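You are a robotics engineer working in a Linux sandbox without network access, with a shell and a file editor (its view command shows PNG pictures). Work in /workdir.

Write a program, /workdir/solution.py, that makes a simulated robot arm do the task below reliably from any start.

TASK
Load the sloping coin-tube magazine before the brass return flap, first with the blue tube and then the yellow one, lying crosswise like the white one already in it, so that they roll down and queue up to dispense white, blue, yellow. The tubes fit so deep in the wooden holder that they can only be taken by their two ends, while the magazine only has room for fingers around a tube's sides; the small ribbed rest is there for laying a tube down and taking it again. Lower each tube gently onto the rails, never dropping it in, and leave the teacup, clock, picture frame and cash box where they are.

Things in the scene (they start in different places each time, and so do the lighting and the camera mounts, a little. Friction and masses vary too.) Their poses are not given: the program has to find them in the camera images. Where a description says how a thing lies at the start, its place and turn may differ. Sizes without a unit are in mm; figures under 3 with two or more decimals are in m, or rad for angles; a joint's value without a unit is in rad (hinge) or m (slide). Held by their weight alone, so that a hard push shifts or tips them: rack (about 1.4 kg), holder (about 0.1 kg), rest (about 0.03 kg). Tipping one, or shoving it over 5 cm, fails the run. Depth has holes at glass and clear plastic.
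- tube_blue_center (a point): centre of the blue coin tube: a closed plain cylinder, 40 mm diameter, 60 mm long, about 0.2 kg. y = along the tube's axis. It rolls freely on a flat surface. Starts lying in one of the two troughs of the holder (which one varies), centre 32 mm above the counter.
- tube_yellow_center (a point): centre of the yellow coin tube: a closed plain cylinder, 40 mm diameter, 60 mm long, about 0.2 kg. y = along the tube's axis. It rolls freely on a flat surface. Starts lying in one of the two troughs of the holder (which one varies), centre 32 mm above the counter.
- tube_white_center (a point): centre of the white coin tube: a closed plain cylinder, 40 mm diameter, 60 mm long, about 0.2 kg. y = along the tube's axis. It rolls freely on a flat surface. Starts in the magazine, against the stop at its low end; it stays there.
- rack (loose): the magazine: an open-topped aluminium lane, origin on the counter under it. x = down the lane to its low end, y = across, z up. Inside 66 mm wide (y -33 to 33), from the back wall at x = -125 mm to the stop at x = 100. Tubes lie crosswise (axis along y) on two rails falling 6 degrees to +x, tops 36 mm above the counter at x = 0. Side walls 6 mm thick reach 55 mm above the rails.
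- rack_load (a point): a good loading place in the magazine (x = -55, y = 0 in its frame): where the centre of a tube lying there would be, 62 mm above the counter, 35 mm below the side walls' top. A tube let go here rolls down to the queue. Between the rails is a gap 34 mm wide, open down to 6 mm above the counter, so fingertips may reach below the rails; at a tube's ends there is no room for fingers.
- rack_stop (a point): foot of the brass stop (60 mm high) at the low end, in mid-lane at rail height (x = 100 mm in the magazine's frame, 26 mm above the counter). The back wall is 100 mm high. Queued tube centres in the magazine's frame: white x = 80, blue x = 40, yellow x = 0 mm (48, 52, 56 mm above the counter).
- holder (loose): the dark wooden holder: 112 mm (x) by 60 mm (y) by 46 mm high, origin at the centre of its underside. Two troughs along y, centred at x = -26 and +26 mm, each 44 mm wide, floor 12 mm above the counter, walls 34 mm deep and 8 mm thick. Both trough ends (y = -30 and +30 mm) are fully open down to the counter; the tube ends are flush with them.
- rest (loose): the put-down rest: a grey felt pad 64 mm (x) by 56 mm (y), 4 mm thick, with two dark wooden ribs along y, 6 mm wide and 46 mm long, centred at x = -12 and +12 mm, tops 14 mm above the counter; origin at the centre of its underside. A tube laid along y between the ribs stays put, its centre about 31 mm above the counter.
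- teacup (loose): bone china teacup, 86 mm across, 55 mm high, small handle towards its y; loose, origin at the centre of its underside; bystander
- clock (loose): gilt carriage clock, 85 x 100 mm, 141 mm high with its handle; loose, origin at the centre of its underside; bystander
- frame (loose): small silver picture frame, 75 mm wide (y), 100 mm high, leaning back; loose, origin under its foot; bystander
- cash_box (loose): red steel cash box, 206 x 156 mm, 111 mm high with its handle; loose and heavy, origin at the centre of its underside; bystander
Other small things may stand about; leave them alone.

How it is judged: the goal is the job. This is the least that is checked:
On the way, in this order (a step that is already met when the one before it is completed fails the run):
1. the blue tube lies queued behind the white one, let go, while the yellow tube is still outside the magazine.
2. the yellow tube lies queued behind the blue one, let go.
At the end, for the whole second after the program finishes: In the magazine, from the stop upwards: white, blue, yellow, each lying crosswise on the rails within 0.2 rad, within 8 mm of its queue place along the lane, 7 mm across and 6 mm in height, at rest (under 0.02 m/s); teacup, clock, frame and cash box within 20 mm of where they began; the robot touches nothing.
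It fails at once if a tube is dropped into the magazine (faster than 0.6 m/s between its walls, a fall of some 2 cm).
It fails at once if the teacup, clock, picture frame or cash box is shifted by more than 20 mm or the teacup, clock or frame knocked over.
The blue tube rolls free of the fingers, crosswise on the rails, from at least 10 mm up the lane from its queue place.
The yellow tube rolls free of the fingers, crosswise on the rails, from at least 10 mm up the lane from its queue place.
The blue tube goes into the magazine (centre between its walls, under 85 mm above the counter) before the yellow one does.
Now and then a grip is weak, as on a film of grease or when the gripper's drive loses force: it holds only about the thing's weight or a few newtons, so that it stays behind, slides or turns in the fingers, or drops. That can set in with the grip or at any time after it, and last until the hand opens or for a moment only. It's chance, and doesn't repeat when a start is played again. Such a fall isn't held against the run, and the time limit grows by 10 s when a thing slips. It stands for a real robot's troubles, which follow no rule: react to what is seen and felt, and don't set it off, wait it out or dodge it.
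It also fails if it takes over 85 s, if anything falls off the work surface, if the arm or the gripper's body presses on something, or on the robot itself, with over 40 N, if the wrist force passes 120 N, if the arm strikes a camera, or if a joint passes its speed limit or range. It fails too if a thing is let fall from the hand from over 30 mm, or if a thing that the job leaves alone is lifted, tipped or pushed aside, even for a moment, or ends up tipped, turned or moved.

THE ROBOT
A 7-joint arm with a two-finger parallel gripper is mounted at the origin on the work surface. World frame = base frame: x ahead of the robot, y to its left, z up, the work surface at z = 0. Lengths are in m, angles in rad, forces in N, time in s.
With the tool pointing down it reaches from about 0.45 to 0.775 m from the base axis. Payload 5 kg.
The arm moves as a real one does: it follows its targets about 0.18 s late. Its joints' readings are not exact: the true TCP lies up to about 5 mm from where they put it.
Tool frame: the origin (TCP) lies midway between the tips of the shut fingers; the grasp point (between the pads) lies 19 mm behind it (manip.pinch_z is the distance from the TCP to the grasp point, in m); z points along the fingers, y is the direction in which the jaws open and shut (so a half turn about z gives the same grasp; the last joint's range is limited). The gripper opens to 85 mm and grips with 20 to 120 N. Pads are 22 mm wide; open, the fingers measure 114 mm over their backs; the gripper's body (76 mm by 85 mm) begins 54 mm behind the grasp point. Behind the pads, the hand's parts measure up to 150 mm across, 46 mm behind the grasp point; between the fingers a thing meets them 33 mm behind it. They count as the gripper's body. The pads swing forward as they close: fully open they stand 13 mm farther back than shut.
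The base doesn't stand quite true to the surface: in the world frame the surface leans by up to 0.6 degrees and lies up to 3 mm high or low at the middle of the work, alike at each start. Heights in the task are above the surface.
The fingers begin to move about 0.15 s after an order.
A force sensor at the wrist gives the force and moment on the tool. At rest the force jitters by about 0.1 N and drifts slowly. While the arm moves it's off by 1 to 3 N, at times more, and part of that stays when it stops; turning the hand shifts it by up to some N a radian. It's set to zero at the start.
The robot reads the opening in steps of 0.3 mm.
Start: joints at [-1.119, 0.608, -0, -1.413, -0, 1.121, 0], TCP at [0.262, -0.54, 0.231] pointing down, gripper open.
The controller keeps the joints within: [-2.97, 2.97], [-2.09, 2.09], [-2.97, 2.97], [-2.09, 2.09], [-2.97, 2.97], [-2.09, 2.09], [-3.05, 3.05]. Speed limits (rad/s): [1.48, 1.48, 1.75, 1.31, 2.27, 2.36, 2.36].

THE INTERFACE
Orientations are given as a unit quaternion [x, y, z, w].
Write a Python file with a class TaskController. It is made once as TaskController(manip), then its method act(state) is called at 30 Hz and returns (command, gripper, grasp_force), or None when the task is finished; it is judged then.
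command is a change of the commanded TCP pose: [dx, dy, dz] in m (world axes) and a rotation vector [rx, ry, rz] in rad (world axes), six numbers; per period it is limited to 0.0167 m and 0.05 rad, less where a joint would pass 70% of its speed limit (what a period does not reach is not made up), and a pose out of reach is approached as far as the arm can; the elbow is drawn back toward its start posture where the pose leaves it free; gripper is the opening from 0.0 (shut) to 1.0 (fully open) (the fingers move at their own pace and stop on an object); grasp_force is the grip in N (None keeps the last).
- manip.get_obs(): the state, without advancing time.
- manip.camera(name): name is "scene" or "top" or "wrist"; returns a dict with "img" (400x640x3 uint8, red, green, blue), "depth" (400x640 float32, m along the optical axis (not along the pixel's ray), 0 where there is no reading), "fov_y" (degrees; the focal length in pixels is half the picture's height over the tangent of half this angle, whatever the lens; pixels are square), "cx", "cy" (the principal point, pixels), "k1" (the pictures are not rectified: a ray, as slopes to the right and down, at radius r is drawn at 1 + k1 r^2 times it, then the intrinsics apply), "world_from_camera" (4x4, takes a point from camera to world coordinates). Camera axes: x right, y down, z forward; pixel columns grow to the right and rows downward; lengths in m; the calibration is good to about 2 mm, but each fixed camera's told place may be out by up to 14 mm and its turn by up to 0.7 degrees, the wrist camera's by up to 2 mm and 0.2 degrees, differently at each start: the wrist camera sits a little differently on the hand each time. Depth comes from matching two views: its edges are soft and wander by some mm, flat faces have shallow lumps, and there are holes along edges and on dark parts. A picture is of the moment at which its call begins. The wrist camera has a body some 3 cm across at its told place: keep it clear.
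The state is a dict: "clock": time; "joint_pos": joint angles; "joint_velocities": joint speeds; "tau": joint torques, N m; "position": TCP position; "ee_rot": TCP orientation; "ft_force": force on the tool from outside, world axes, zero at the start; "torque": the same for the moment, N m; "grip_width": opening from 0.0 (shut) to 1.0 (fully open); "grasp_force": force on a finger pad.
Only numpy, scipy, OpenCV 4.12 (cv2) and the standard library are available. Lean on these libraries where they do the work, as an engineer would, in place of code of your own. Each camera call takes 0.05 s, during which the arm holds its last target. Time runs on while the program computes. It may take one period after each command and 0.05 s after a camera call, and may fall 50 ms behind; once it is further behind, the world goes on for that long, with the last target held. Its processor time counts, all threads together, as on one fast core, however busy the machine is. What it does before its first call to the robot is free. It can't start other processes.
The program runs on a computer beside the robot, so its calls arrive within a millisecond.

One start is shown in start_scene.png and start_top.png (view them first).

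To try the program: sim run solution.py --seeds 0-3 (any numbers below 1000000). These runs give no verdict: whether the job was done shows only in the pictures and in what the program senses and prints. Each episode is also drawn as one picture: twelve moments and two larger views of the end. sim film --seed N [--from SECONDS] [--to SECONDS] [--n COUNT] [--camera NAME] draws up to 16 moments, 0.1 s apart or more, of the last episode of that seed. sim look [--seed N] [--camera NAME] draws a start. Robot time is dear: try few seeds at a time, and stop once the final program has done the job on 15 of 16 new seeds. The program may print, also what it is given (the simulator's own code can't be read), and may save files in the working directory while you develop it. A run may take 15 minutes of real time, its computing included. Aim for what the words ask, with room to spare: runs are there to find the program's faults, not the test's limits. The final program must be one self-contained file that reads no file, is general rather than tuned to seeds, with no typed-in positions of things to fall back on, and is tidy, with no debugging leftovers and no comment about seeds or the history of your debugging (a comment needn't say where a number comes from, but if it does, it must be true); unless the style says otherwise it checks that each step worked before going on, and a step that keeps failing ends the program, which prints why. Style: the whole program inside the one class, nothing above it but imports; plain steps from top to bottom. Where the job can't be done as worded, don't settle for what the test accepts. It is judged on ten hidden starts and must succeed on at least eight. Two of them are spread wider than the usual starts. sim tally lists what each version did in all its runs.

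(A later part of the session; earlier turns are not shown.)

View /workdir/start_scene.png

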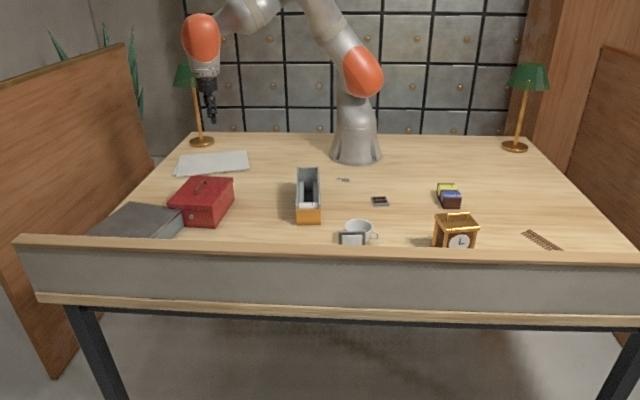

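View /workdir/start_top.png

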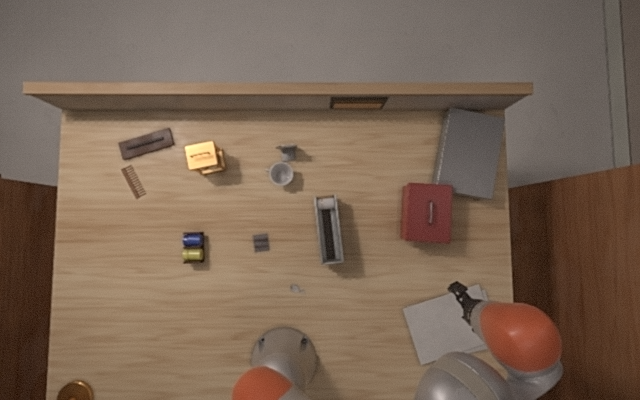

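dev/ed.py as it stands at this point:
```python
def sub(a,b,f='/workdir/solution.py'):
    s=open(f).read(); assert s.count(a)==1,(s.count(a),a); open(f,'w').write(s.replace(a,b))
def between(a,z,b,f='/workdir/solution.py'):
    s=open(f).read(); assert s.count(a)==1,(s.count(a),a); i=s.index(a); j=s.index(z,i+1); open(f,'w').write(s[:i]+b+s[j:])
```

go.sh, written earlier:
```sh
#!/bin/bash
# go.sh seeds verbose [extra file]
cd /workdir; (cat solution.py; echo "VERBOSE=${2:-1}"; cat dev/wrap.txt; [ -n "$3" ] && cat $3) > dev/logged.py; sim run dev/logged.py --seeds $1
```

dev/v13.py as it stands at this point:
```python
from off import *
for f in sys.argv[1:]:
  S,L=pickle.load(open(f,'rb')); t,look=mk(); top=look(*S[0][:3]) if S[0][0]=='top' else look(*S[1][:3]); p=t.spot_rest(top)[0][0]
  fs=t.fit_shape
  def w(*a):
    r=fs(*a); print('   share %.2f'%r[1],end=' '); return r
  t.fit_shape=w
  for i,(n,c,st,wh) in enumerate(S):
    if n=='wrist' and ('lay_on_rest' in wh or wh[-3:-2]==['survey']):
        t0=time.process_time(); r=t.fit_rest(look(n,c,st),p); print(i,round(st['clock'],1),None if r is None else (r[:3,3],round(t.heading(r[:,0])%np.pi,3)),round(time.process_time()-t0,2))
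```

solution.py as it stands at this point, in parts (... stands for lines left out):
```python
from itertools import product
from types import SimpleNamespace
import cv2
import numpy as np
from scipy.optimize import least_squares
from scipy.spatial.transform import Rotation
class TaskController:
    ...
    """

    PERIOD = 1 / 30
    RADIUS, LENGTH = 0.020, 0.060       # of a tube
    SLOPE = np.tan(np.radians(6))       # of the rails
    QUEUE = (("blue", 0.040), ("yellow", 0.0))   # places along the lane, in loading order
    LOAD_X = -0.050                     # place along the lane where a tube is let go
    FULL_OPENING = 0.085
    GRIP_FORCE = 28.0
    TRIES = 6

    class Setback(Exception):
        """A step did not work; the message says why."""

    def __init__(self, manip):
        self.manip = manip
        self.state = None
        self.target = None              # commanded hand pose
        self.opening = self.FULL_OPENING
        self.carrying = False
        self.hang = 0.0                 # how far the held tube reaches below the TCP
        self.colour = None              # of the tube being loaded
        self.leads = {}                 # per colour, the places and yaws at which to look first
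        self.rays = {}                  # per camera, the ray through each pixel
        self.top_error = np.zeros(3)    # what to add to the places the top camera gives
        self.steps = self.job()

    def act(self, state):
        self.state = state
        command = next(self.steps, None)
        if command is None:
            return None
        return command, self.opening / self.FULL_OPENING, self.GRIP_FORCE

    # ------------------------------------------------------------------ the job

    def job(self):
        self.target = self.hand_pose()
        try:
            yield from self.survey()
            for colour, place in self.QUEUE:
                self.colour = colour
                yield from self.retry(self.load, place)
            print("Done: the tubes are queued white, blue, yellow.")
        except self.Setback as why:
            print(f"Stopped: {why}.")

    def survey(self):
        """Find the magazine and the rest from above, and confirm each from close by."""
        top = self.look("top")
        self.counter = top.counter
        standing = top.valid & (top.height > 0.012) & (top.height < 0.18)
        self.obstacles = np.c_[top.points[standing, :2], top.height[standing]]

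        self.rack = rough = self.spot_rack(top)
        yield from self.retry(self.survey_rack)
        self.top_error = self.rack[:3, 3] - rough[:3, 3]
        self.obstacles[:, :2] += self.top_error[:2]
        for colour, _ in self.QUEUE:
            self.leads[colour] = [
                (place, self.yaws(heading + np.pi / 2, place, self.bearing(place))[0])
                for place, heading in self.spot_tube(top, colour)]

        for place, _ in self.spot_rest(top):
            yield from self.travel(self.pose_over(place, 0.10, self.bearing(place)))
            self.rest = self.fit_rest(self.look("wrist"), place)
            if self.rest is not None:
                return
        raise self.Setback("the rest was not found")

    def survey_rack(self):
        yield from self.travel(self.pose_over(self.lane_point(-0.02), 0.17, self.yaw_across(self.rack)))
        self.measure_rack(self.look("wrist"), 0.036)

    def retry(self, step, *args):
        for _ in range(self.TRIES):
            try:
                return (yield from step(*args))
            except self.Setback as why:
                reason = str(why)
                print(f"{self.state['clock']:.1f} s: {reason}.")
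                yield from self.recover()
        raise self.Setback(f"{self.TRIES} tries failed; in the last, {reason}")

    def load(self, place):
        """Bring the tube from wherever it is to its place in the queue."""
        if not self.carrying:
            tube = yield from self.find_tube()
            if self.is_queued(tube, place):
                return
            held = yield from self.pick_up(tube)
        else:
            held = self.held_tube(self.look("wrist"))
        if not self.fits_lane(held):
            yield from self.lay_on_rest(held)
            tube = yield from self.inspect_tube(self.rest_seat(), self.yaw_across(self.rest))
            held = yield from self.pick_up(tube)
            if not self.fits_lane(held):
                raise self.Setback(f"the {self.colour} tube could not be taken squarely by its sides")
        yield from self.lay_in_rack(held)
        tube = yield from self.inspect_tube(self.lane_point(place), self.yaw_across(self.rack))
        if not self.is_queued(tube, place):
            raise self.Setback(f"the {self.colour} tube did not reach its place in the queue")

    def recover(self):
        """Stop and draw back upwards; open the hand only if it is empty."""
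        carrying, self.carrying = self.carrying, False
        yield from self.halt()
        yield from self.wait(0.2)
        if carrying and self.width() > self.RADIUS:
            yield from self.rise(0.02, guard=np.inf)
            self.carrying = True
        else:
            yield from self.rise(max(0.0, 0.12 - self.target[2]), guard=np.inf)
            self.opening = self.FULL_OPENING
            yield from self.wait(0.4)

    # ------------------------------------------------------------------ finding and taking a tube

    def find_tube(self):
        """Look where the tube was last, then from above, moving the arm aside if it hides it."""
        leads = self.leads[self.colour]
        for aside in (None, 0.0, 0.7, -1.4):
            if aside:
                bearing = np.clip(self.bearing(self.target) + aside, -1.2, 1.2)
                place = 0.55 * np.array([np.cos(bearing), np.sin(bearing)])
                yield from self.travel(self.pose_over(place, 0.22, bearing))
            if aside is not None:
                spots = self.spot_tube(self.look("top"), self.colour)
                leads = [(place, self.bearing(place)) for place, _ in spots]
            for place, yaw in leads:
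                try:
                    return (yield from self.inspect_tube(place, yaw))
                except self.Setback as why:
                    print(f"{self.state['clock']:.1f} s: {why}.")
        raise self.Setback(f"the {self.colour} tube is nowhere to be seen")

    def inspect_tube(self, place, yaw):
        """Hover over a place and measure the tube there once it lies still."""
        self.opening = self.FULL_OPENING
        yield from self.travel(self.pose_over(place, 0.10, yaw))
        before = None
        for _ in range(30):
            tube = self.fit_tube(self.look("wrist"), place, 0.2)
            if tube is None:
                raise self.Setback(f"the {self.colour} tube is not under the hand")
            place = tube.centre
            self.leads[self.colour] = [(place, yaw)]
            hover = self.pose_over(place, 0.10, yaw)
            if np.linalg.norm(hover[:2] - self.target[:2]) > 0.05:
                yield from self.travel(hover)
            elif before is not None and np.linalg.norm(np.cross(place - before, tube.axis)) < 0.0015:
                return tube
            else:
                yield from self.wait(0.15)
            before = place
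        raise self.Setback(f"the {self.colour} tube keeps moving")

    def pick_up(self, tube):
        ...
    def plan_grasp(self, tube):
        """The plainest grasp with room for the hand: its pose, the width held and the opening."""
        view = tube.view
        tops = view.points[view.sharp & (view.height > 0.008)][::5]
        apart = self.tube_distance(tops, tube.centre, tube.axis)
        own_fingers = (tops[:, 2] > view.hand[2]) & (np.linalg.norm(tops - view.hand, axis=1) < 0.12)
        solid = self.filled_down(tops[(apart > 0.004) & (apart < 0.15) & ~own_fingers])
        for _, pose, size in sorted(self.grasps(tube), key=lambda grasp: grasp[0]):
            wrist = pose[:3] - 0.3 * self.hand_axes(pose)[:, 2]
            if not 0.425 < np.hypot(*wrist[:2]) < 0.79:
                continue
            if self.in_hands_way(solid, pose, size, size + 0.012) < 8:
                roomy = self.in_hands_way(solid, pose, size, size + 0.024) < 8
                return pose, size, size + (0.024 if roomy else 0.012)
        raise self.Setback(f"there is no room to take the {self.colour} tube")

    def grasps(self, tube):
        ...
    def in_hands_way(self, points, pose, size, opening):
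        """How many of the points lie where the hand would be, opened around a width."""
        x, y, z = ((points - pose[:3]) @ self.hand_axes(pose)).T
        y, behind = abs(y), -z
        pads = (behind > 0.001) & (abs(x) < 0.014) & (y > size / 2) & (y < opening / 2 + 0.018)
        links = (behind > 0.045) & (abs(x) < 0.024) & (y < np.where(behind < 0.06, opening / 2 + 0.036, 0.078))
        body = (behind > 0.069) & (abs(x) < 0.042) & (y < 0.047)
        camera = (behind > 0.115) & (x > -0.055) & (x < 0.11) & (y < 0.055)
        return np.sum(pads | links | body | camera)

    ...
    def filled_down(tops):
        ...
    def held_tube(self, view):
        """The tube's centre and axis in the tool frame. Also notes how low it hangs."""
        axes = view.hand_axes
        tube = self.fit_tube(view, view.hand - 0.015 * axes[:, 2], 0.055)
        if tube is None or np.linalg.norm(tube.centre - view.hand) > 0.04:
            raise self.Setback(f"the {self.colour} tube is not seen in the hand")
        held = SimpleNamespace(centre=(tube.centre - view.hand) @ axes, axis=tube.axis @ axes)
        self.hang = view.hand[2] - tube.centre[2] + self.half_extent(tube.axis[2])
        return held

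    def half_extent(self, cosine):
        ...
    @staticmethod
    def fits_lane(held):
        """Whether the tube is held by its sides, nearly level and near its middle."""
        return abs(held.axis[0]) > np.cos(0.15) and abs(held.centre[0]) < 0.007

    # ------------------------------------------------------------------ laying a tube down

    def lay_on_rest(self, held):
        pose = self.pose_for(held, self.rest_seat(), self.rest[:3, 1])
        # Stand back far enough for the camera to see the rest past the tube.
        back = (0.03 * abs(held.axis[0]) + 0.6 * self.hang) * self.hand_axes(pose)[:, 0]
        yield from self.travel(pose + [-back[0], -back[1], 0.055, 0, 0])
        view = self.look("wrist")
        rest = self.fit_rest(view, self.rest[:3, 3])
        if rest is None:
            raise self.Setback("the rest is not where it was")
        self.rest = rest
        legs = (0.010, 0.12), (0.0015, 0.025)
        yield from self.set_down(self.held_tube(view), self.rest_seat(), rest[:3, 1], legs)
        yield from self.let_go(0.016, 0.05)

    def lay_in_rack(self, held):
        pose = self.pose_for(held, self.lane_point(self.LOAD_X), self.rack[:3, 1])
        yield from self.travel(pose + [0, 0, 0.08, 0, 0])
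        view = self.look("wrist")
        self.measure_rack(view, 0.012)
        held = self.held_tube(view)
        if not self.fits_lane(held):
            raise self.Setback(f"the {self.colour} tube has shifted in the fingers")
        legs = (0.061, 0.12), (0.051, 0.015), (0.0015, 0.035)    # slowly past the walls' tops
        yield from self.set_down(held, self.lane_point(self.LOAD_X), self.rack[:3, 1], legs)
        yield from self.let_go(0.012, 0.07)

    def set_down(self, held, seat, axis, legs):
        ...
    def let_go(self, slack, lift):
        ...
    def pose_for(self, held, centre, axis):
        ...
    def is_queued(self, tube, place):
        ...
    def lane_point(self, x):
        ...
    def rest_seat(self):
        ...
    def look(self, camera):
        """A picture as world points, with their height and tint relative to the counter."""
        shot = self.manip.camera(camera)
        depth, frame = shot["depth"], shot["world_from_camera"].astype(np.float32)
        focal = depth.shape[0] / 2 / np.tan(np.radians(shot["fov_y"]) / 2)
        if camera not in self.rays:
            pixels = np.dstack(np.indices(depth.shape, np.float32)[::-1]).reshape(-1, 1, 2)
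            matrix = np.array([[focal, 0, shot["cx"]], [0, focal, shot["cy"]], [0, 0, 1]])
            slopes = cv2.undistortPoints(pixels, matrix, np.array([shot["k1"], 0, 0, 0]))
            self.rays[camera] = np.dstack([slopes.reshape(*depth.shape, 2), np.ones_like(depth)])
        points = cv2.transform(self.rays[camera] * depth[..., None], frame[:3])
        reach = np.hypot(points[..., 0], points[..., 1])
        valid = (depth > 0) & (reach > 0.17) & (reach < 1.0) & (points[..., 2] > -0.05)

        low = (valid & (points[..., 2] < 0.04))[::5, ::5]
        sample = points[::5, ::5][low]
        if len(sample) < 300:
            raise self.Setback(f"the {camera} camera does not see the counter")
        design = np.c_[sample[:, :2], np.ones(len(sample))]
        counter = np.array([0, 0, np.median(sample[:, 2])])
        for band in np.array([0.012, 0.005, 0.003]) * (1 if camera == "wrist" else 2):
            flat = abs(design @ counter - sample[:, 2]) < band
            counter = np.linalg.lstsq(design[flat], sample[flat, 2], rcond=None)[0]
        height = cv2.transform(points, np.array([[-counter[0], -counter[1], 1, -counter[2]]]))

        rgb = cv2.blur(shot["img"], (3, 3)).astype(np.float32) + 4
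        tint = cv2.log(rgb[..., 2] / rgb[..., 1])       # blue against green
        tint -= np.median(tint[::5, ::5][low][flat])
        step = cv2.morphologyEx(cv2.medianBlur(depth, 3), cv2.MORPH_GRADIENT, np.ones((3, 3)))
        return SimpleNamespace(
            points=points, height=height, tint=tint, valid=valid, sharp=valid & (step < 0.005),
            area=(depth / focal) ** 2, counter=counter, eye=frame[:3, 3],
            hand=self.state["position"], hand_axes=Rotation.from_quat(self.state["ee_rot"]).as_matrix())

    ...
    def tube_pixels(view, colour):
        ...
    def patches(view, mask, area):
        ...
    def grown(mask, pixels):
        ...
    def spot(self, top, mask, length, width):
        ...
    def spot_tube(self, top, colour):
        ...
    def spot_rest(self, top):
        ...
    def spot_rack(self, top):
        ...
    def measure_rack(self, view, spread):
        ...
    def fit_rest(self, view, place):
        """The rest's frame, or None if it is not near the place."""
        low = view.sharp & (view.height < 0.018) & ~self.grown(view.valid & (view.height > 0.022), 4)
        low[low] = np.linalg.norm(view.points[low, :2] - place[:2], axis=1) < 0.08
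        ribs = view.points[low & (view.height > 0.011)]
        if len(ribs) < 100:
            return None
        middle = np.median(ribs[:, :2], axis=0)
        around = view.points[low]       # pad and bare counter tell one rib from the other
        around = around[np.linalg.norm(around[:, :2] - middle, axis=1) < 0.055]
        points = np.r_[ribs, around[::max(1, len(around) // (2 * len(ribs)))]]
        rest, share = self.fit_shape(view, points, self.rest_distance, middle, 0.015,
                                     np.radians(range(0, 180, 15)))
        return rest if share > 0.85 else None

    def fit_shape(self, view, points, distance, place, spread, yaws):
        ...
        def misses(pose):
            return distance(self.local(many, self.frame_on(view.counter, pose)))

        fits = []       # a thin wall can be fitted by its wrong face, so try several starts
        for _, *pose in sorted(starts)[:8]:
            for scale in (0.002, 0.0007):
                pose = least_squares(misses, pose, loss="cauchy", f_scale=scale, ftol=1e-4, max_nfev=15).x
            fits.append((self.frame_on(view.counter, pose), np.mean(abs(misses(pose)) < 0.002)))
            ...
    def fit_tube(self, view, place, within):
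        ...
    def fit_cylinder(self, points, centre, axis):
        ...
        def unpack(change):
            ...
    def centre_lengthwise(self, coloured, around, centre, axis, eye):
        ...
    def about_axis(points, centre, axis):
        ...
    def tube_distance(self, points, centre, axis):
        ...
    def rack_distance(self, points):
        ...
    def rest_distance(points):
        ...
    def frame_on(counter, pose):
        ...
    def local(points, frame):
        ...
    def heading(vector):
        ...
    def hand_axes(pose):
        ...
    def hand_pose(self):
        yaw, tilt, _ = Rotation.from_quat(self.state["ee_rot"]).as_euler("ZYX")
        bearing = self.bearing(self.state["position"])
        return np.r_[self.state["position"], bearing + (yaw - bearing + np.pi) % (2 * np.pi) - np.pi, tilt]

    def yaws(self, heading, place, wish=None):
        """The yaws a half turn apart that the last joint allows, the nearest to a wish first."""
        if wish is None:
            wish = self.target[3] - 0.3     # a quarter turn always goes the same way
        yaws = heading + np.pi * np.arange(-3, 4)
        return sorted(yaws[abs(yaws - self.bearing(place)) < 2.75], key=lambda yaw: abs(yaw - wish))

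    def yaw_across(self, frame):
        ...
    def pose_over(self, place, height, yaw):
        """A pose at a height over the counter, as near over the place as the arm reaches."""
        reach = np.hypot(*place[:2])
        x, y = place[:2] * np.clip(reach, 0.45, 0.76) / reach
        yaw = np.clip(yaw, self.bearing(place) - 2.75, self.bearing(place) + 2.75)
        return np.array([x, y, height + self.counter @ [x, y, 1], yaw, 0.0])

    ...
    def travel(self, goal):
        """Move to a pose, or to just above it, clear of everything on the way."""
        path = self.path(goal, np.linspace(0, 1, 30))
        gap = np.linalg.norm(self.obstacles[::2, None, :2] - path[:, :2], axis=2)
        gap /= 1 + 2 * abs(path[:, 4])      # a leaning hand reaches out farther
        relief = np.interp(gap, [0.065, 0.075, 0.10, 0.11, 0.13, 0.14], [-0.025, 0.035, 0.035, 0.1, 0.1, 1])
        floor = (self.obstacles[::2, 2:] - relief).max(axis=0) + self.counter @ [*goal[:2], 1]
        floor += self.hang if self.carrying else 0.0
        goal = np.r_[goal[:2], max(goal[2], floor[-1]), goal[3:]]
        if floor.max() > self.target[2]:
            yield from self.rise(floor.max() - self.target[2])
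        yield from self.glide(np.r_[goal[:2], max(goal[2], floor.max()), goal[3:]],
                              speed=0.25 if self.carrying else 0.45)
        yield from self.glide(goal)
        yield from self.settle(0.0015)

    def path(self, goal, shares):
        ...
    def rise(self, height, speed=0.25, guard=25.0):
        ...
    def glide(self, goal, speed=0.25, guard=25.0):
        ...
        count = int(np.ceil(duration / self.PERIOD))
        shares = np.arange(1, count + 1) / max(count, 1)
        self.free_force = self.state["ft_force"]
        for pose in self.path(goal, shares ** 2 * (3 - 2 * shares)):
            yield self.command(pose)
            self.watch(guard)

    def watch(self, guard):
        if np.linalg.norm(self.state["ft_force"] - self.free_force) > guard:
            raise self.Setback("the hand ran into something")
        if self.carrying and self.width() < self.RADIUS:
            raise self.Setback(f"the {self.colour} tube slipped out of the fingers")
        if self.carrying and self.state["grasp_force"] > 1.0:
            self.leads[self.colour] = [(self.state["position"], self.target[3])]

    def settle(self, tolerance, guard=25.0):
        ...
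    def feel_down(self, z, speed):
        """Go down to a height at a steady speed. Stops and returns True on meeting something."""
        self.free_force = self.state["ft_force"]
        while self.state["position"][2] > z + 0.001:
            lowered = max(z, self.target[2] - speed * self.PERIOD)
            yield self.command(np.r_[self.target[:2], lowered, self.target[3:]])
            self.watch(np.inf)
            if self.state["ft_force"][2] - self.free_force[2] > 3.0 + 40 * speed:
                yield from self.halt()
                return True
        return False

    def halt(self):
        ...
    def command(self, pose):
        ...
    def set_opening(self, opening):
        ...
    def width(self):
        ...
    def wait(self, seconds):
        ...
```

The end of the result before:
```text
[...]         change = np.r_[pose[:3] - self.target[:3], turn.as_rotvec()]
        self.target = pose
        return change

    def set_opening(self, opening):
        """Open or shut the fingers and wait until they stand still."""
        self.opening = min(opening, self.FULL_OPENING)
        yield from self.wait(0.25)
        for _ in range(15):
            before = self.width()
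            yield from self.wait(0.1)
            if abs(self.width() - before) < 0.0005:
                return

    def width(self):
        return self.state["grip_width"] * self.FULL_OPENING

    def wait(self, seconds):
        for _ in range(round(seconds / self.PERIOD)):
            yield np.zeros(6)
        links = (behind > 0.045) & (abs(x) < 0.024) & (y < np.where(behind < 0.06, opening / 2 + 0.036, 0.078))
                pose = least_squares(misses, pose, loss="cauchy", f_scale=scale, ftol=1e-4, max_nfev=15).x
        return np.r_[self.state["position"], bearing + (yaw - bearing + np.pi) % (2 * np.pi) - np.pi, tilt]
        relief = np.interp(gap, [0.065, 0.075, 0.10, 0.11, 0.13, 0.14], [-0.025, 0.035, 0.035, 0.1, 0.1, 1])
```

```bash
cd /workdir/dev; python3 - <<'E'
from ed import *
between('''        while self.state["position"][2] > z + 0.001:''','''            lowered =''','''        for _ in range(int(((self.target[2] - z) / speed + 0.6) / self.PERIOD)):
            if self.state["position"][2] < z + 0.001:
                break
''')
sub('''        if tube is None or np.linalg.norm(tube.centre - view.hand) > 0.04:
''','''        if tube is None or np.linalg.norm(tube.centre - view.hand) > 0.04:
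            self.carrying = self.state["grasp_force"] > 0.5
''')
sub('''        self.top_error = np.zeros(3)    # what to add to the places the top camera gives
''','''        self.top_error = np.zeros(3)    # what to add to the places the top camera gives
        self.counter = None             # a, b, c of its plane z = ax + by + c
        self.obstacles = None           # x, y and height of all that stands on the counter
        self.rack = self.rest = None    # frames of the magazine and the rest
        self.free_force = None          # wrist force when the present move began
''')
sub('''    FULL_OPENING = 0.085
''','''    FULL_OPENING = 0.085
    HAND_LENGTH = 0.30                  # from the arm's wrist to the TCP
    MAX_TWIST = 2.75                    # of the hand's yaw from straight outwards
''')
sub('pose[:3] - 0.3 * self.hand_axes','pose[:3] - self.HAND_LENGTH * self.hand_axes')
between('    def job(self):','    def load(self','''    def job(self):
        self.target = self.hand_pose()
        try:
            top = yield from self.retry(self.survey_counter)
            yield from self.retry(self.survey_rack)
            yield from self.retry(self.survey_rest, top)
            for self.colour, place in self.QUEUE:
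                self.leads = self.first_leads(top)
                yield from self.retry(self.load, place)
            print("Done: the tubes are queued white, blue, yellow.")
        except self.Setback as why:
            print(f"Stopped: {why}.")

    def survey_counter(self):
        """Map the counter from above while the arm is still out of the way."""
        yield from self.wait(self.PERIOD)
        top = self.look("top")
        self.counter = top.counter
        standing = top.valid & (top.height > 0.012) & (top.height < 0.18)
        self.obstacles = np.c_[top.points[standing, :2], top.height[standing]]
        self.rack = self.spot_rack(top)
        if not self.spot_rest(top):
            raise self.Setback("the rest is not seen from above")
        return top

    def survey_rack(self):
        """Measure the magazine from close by, which also shows the top camera's error."""
        rough = self.rack
        hover = self.pose_over(self.lane_point(-0.02), 0.17, self.yaw_across(rough))
        yield from self.travel(hover)
        self.measure_rack(self.look("wrist"), 0.036)
        self.top_error = self.rack[:3, 3] - rough[:3, 3]
        self.obstacles[:, :2] += self.top_error[:2]

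    def survey_rest(self, top):
        """Visit what looks like the rest from above until its ribs are found."""
        for place, _ in self.spot_rest(top):
            yield from self.travel(self.pose_over(place, 0.10, self.bearing(place)))
            self.rest = self.fit_rest(self.look("wrist"), place)
            if self.rest is not None:
                return
        raise self.Setback("the rest was not found")

''')
sub('''            for self.colour, place in self.QUEUE:
''','''            for colour, place in self.QUEUE:
                self.colour = colour
''')
sub('''    def recover(self):''','''    def retry(self, step, *args):
        """Run a step, recovering and trying again after each setback."""
        for _ in range(self.TRIES):
            try:
                return (yield from step(*args))
            except self.Setback as why:
                reason = str(why)
                print(f"{self.state['clock']:.1f} s: {reason}.")
                yield from self.recover()
        raise self.Setback(f"{self.TRIES} tries failed; in the last, {reason}")

    def recover(self):''')
sub('''    def find_tube(self):''','''    def first_leads(self, top):
        """Where the tube lay at the start, with the yaw for taking it by its ends."""
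        return [(place, self.yaws(heading + np.pi / 2, place, self.bearing(place))[0])
                for place, heading in self.spot_tube(top, self.colour)]

    def find_tube(self):''')
s=open('/workdir/solution.py').read().replace('self.leads[self.colour]','self.leads'); open('/workdir/solution.py','w').write(s)
sub('self.leads = {}                 # per colour, the places and yaws at which to look first','self.leads = []                 # places and yaws at which to look for it first')
between('''        if not self.carrying:
            tube = yield from self.find_tube()''','''        if not self.fits_lane(held):
            yield from self.lay_on_rest''','''        if self.carrying:
            held = self.held_tube(self.look("wrist"))
        else:
            tube = yield from self.find_tube()
            if self.is_queued(tube, place):
                return
            held = yield from self.pick_up(tube)

''')
sub('''tube could not be taken squarely by its sides")
''','''tube is not held squarely by its sides")

''')
sub('''        middle = np.median(ribs[:, :2], axis=0)
''','''        middle = np.median(ribs[:, :2], axis=0)
''')
sub('''        around = around[np.linalg.norm(around[:, :2] - middle, axis=1) < 0.055]
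        points = np.r_[ribs, around[::max(1, len(around) // (2 * len(ribs)))]]
''','''        points = np.r_[ribs, around[::max(1, len(around) // (4 * len(ribs)))]]
        points = points[np.linalg.norm(points[:, :2] - middle, axis=1) < 0.052]
''')
sub('''        links = (behind > 0.045) & (abs(x) < 0.024) & (y < np.where(behind < 0.06, opening / 2 + 0.036, 0.078))
''','''        span = np.where(behind < 0.06, opening / 2 + 0.036, 0.078)
        links = (behind > 0.045) & (abs(x) < 0.024) & (y < span)
''')
sub('''pose = least_squares(misses, pose, loss="cauchy", f_scale=scale, ftol=1e-4, max_nfev=15).x''','''pose = least_squares(misses, pose, loss="cauchy", f_scale=scale,
                                     ftol=1e-4, max_nfev=15).x''')
sub('''        return np.r_[self.state["position"], bearing + (yaw - bearing + np.pi) % (2 * np.pi) - np.pi, tilt]''','''        twist = (yaw - bearing + np.pi) % (2 * np.pi) - np.pi
        return np.r_[self.state["position"], bearing + twist, tilt]''')
sub('''        relief = np.interp(gap, [0.065, 0.075, 0.10, 0.11, 0.13, 0.14], [-0.025, 0.035, 0.035, 0.1, 0.1, 1])
''','''        # How far a thing may rise above the TCP: beside the fingers, their links and the camera.
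        relief = np.interp(gap, [0.065, 0.075, 0.10, 0.11, 0.13, 0.14],
                           [-0.025, 0.035, 0.035, 0.10, 0.10, 1.0])
''')
sub('''        return sorted(yaws[abs(yaws - self.bearing(place)) < 2.75], key=lambda yaw: abs(yaw - wish))''','''        allowed = yaws[abs(yaws - self.bearing(place)) < self.MAX_TWIST]
        return sorted(allowed, key=lambda yaw: abs(yaw - wish))''')
sub('''        yaw = np.clip(yaw, self.bearing(place) - 2.75, self.bearing(place) + 2.75)
        return np.array([x, y, height + self.counter @ [x, y, 1], yaw, 0.0])''','''        twist = np.clip(yaw - self.bearing(place), -self.MAX_TWIST, self.MAX_TWIST)
        return np.array([x, y, height + self.counter @ [x, y, 1], self.bearing(place) + twist, 0.0])''')
sub('''            hand=self.state["position"], hand_axes=Rotation.from_quat(self.state["ee_rot"]).as_matrix())''','''            hand=self.state["position"], hand_axes=self.hand_axes(self.hand_pose()))''')
sub('''hand_axes=self.hand_axes(self.hand_pose()))''','''
            hand_axes=Rotation.from_quat(self.state["ee_rot"]).as_matrix())''')
sub('''eye=frame[:3, 3],
            hand=self.state["position"], 
''','''eye=frame[:3, 3], hand=self.state["position"],
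''')
sub('''    def lay_on_rest(self, held):
''','''    def lay_on_rest(self, held):
        """Lay the tube between the ribs, to take it again by its sides."""
''')
sub('''    def lay_in_rack(self, held):
''','''    def lay_in_rack(self, held):
        """Lower the tube onto the rails and let it roll down to the queue."""
''')
sub('''    def watch(self, guard):
''','''    def watch(self, guard):
        """Raise a setback on a collision or a lost tube; note where the tube was last felt."""
''')
sub("# a quarter turn always goes the same way","# of two equal quarter turns, take the clockwise one")
E
sed -i "s/wh\[-3:-2\]==\['survey'\]/'survey' in wh and i>1/" v13.py; OMP_NUM_THREADS=1 python3 v13.py ../data/run_217989074 ../data/run_218547912; awk 'length>104' ../solution.py; cd ..; cp solution.py dev/v_final1.py; sim run solution.py --seeds 100-103
```

```text
   share 1.00 2 4.7 (array([0.4573, 0.0885, 0.0041]), np.float64(0.18)) 0.11
   share 1.00 6 11.4 (array([0.4572, 0.0889, 0.0041]), np.float64(0.18)) 0.07
   share 1.00 17 34.2 (array([0.4554, 0.0882, 0.004 ]), np.float64(0.183)) 0.07
   share 1.00 25 53.4 (array([0.455 , 0.0896, 0.0041]), np.float64(0.169)) 0.07
   share 1.00 2 3.7 (array([ 0.5168, -0.0987,  0.0057]), np.float64(0.124)) 0.1
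   share 1.00 9 17.5 (array([ 0.5165, -0.097 ,  0.0055]), np.float64(0.151)) 0.09
   share 1.00 19 40.3 (array([ 0.5165, -0.0997,  0.0056]), np.float64(0.127)) 0.07
   share 1.00 28 59.5 (array([ 0.5171, -0.0978,  0.0056]), np.float64(0.121)) 0.06
   share 0.84 29 62.6 None 0.25
        ends = [np.r_[np.hypot(*pose[:2]), self.bearing(pose), pose[2:]] for pose in (self.target, goal)]
seed 100: ran (59.03 s, 0.09 s of it while the program computed)
  peaks (forces smoothed over 0.04 s; joint_speed as a share of its limit): {'wrist_N': 15.78, 'joint_speed': 0.56}
  printed:
    11.6 s: the grip on the blue tube was weak.
    Done: the tubes are queued white, blue, yellow.
seed 101: ran (53.04 s, 0.09 s of it while the program computed)
  peaks (forces smoothed over 0.04 s; joint_speed as a share of its limit): {'wrist_N': 10.03, 'joint_speed': 0.53}
  printed:
    Done: the tubes are queued white, blue, yellow.
seed 102: ran (53.38 s, 0.12 s of it while the program computed)
  peaks (forces smoothed over 0.04 s; joint_speed as a share of its limit): {'wrist_N': 9.87, 'joint_speed': 0.53}
  printed:
    Done: the tubes are queued white, blue, yellow.
seed 103: ran (58.92 s, 0.08 s of it while the program computed)
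  peaks (forces smoothed over 0.04 s; joint_speed as a share of its limit): {'wrist_N': 10.65, 'joint_speed': 0.52}
  printed:
    11.2 s: the grip on the blue tube was weak.
    Done: the tubes are queued white, blue, yellow.
seed 100 drawn, picture: /workdir/pics/film_24_100.png
seed 101 drawn, picture: /workdir/pics/film_24_101.png
seed 102 drawn, picture: /workdir/pics/film_24_102.png
seed 103 drawn, picture: /workdir/pics/film_24_103.png
4 run
```

```bash
cd /workdir; sim film --seed 100 --from 8.3 --to 11.3 --n 16 --camera wrist; sim film --seed 103 --from 7.9 --to 10.9 --n 16 --camera wrist
cat > dev/ends.py <<'E'
import sys,cv2,numpy as np,glob,os
ims=[]
for s in sys.argv[1:]:
    f=max(glob.glob(f'/workdir/pics/film_*_{s}.png'),key=os.path.getmtime); im=cv2.imread(f)[675:]; im=cv2.resize(im,None,fx=.75,fy=.75); cv2.putText(im,s,(380,25),0,.8,(0,0,255),2); ims.append(im)
if len(ims)%2: ims.append(ims[0]*0)
cv2.imwrite('/workdir/m.png',np.vstack([np.hstack(ims[i:i+2]) for i in range(0,len(ims),2)]))
E
python3 dev/ends.py 100 101 102 103; python3 -c "
import cv2,glob,numpy as np
cv2.imwrite('m2.png',np.hstack([cv2.imread(glob.glob(f'pics/part_*_{s}.png')[0]) for s in (100,103)])[::1,::1])"
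```

View /workdir/m2.png

View /workdir/m.png

```text
picture: /workdir/pics/part_2_100.png
picture: /workdir/pics/part_3_103.png
```

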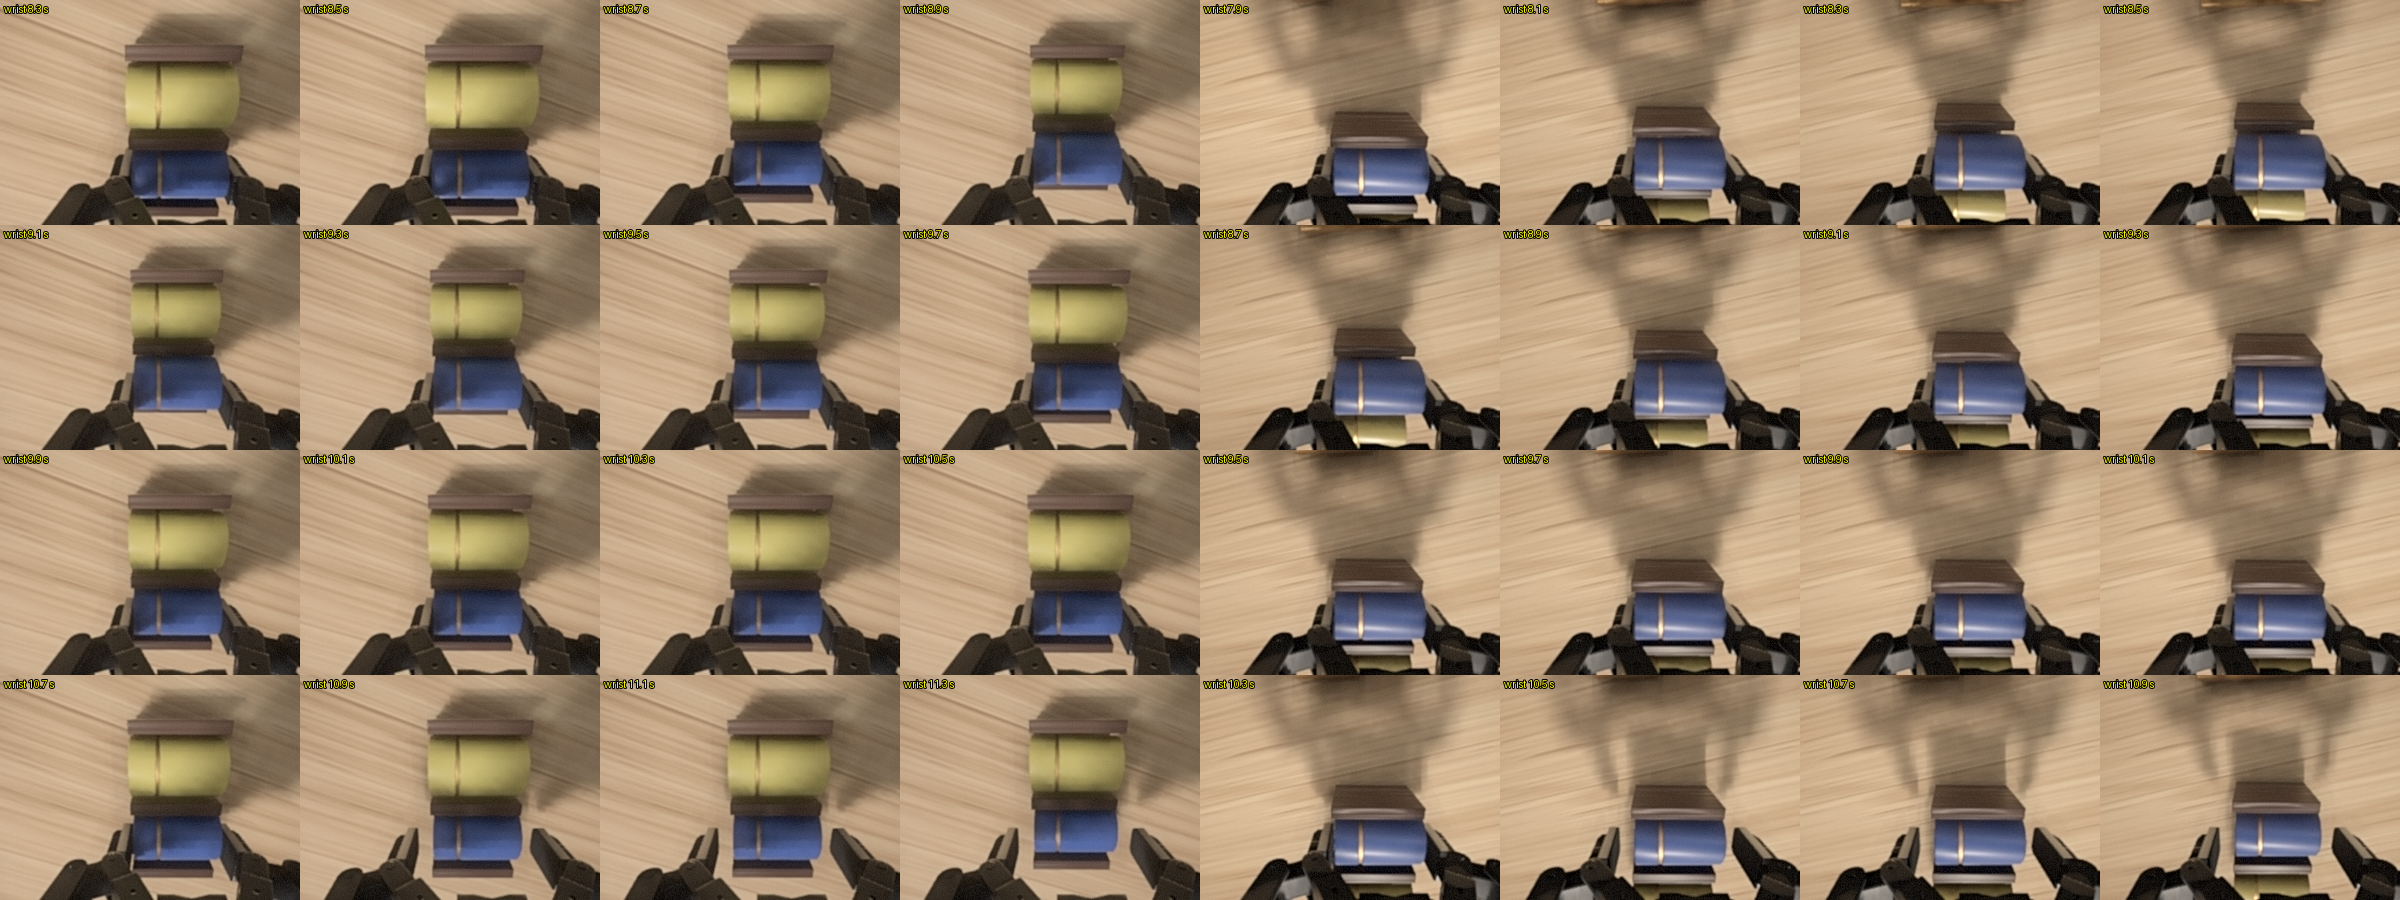

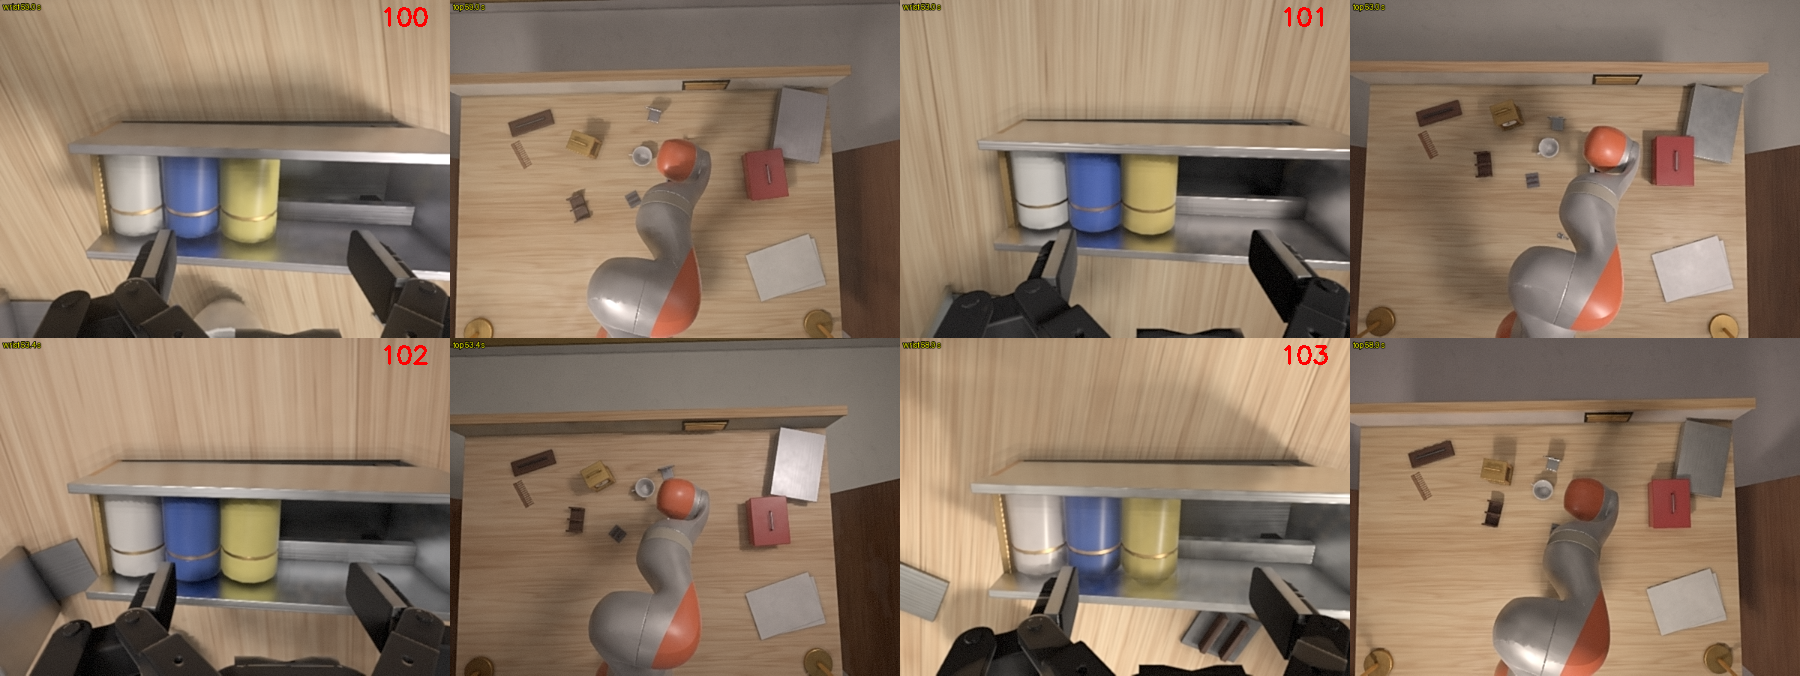

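```bash
cd /workdir/dev; cat > early.txt <<'E'
_L = TaskController
class TaskController(_L):
    def act(s, st):
        r = super().act(st)
        if 'pick_up' in s.stack and s.carrying and len(s.log)%2: s.p(round(st['position'][2]*1000,1), st['ft_force'].round(1), round(st['grasp_force']))
        return None if st['clock']>10 else r
E
./go.sh 100,103 1 dev/early.txt 2>&1 | grep -v _distance
```

```text
seed 100: ran (11.33 s, 0.1 s of it while the program computed)
  peaks (forces smoothed over 0.04 s; joint_speed as a share of its limit): {'wrist_N': 7.03, 'joint_speed': 0.56}
  printed:
    /workdir/data/run_219236361
        6.3 grasp [0.3854 0.2882 0.0342] [-0.3392  0.9407 -0.0049] 0.0321 [0.3854 0.2882 0.0135 0.346  0.    ] 0.06 0.08399999999999999
        8.4 13.6 [1.7 3.  7.1] 29
        8.5 13.7 [ 2.9  3.8 -1.8] 30
        8.6 14.8 [ 2.4  3.3 -2.6] 31
        8.6 18.0 [ 2.4  3.4 -2.8] 31
        8.7 23.0 [ 3.2  3.7 -2.5] 31
        8.8 29.1 [ 3.6  2.9 -2.4] 31
        8.8 34.8 [ 2.8  2.8 -1.3] 31
        8.9 38.9 [ 1.7  3.2 -0.6] 31
        8.9 41.2 [ 2.4  3.8 -0.7] 31
        9.0 held [  0.0969   1.0877 -20.842 ] [-0.0063 -1.      0.0065] w 59.4 F 31
seed 103: ran (11.31 s, 0.11 s of it while the program computed)
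  peaks (forces smoothed over 0.04 s; joint_speed as a share of its limit): {'wrist_N': 5.53, 'joint_speed': 0.52}
  printed:
    /workdir/data/run_219236309
        5.7 grasp [0.5522 0.2295 0.0377] [-0.2379 -0.9713  0.004 ] 0.0315 [ 0.5522  0.2295  0.017  -0.2402  0.    ] 0.06 0.08399999999999999
        7.8 17.2 [-0.7  1.9  4.7] 29
        7.8 17.2 [-0.7  2.2  3.5] 29
        7.9 17.6 [-0.7  2.2 -3.4] 31
        8.0 19.6 [ 0.   1.9 -3.7] 31
        8.0 23.8 [-0.8  1.9 -3.1] 31
        8.1 29.5 [-1.3  1.4 -3.5] 31
        8.2 35.5 [-0.5  1.6 -2. ] 31
        8.2 40.6 [-0.8  1.4 -1.5] 31
        8.3 43.8 [-0.7  1.5 -2.4] 31
        8.4 held [  0.0844   1.7615 -20.0759] [-0.0025 -1.      0.0047] w 59.4 F 31
seed 100 drawn, picture: /workdir/pics/film_26_100.png
seed 103 drawn, picture: /workdir/pics/film_26_103.png
2 run
```

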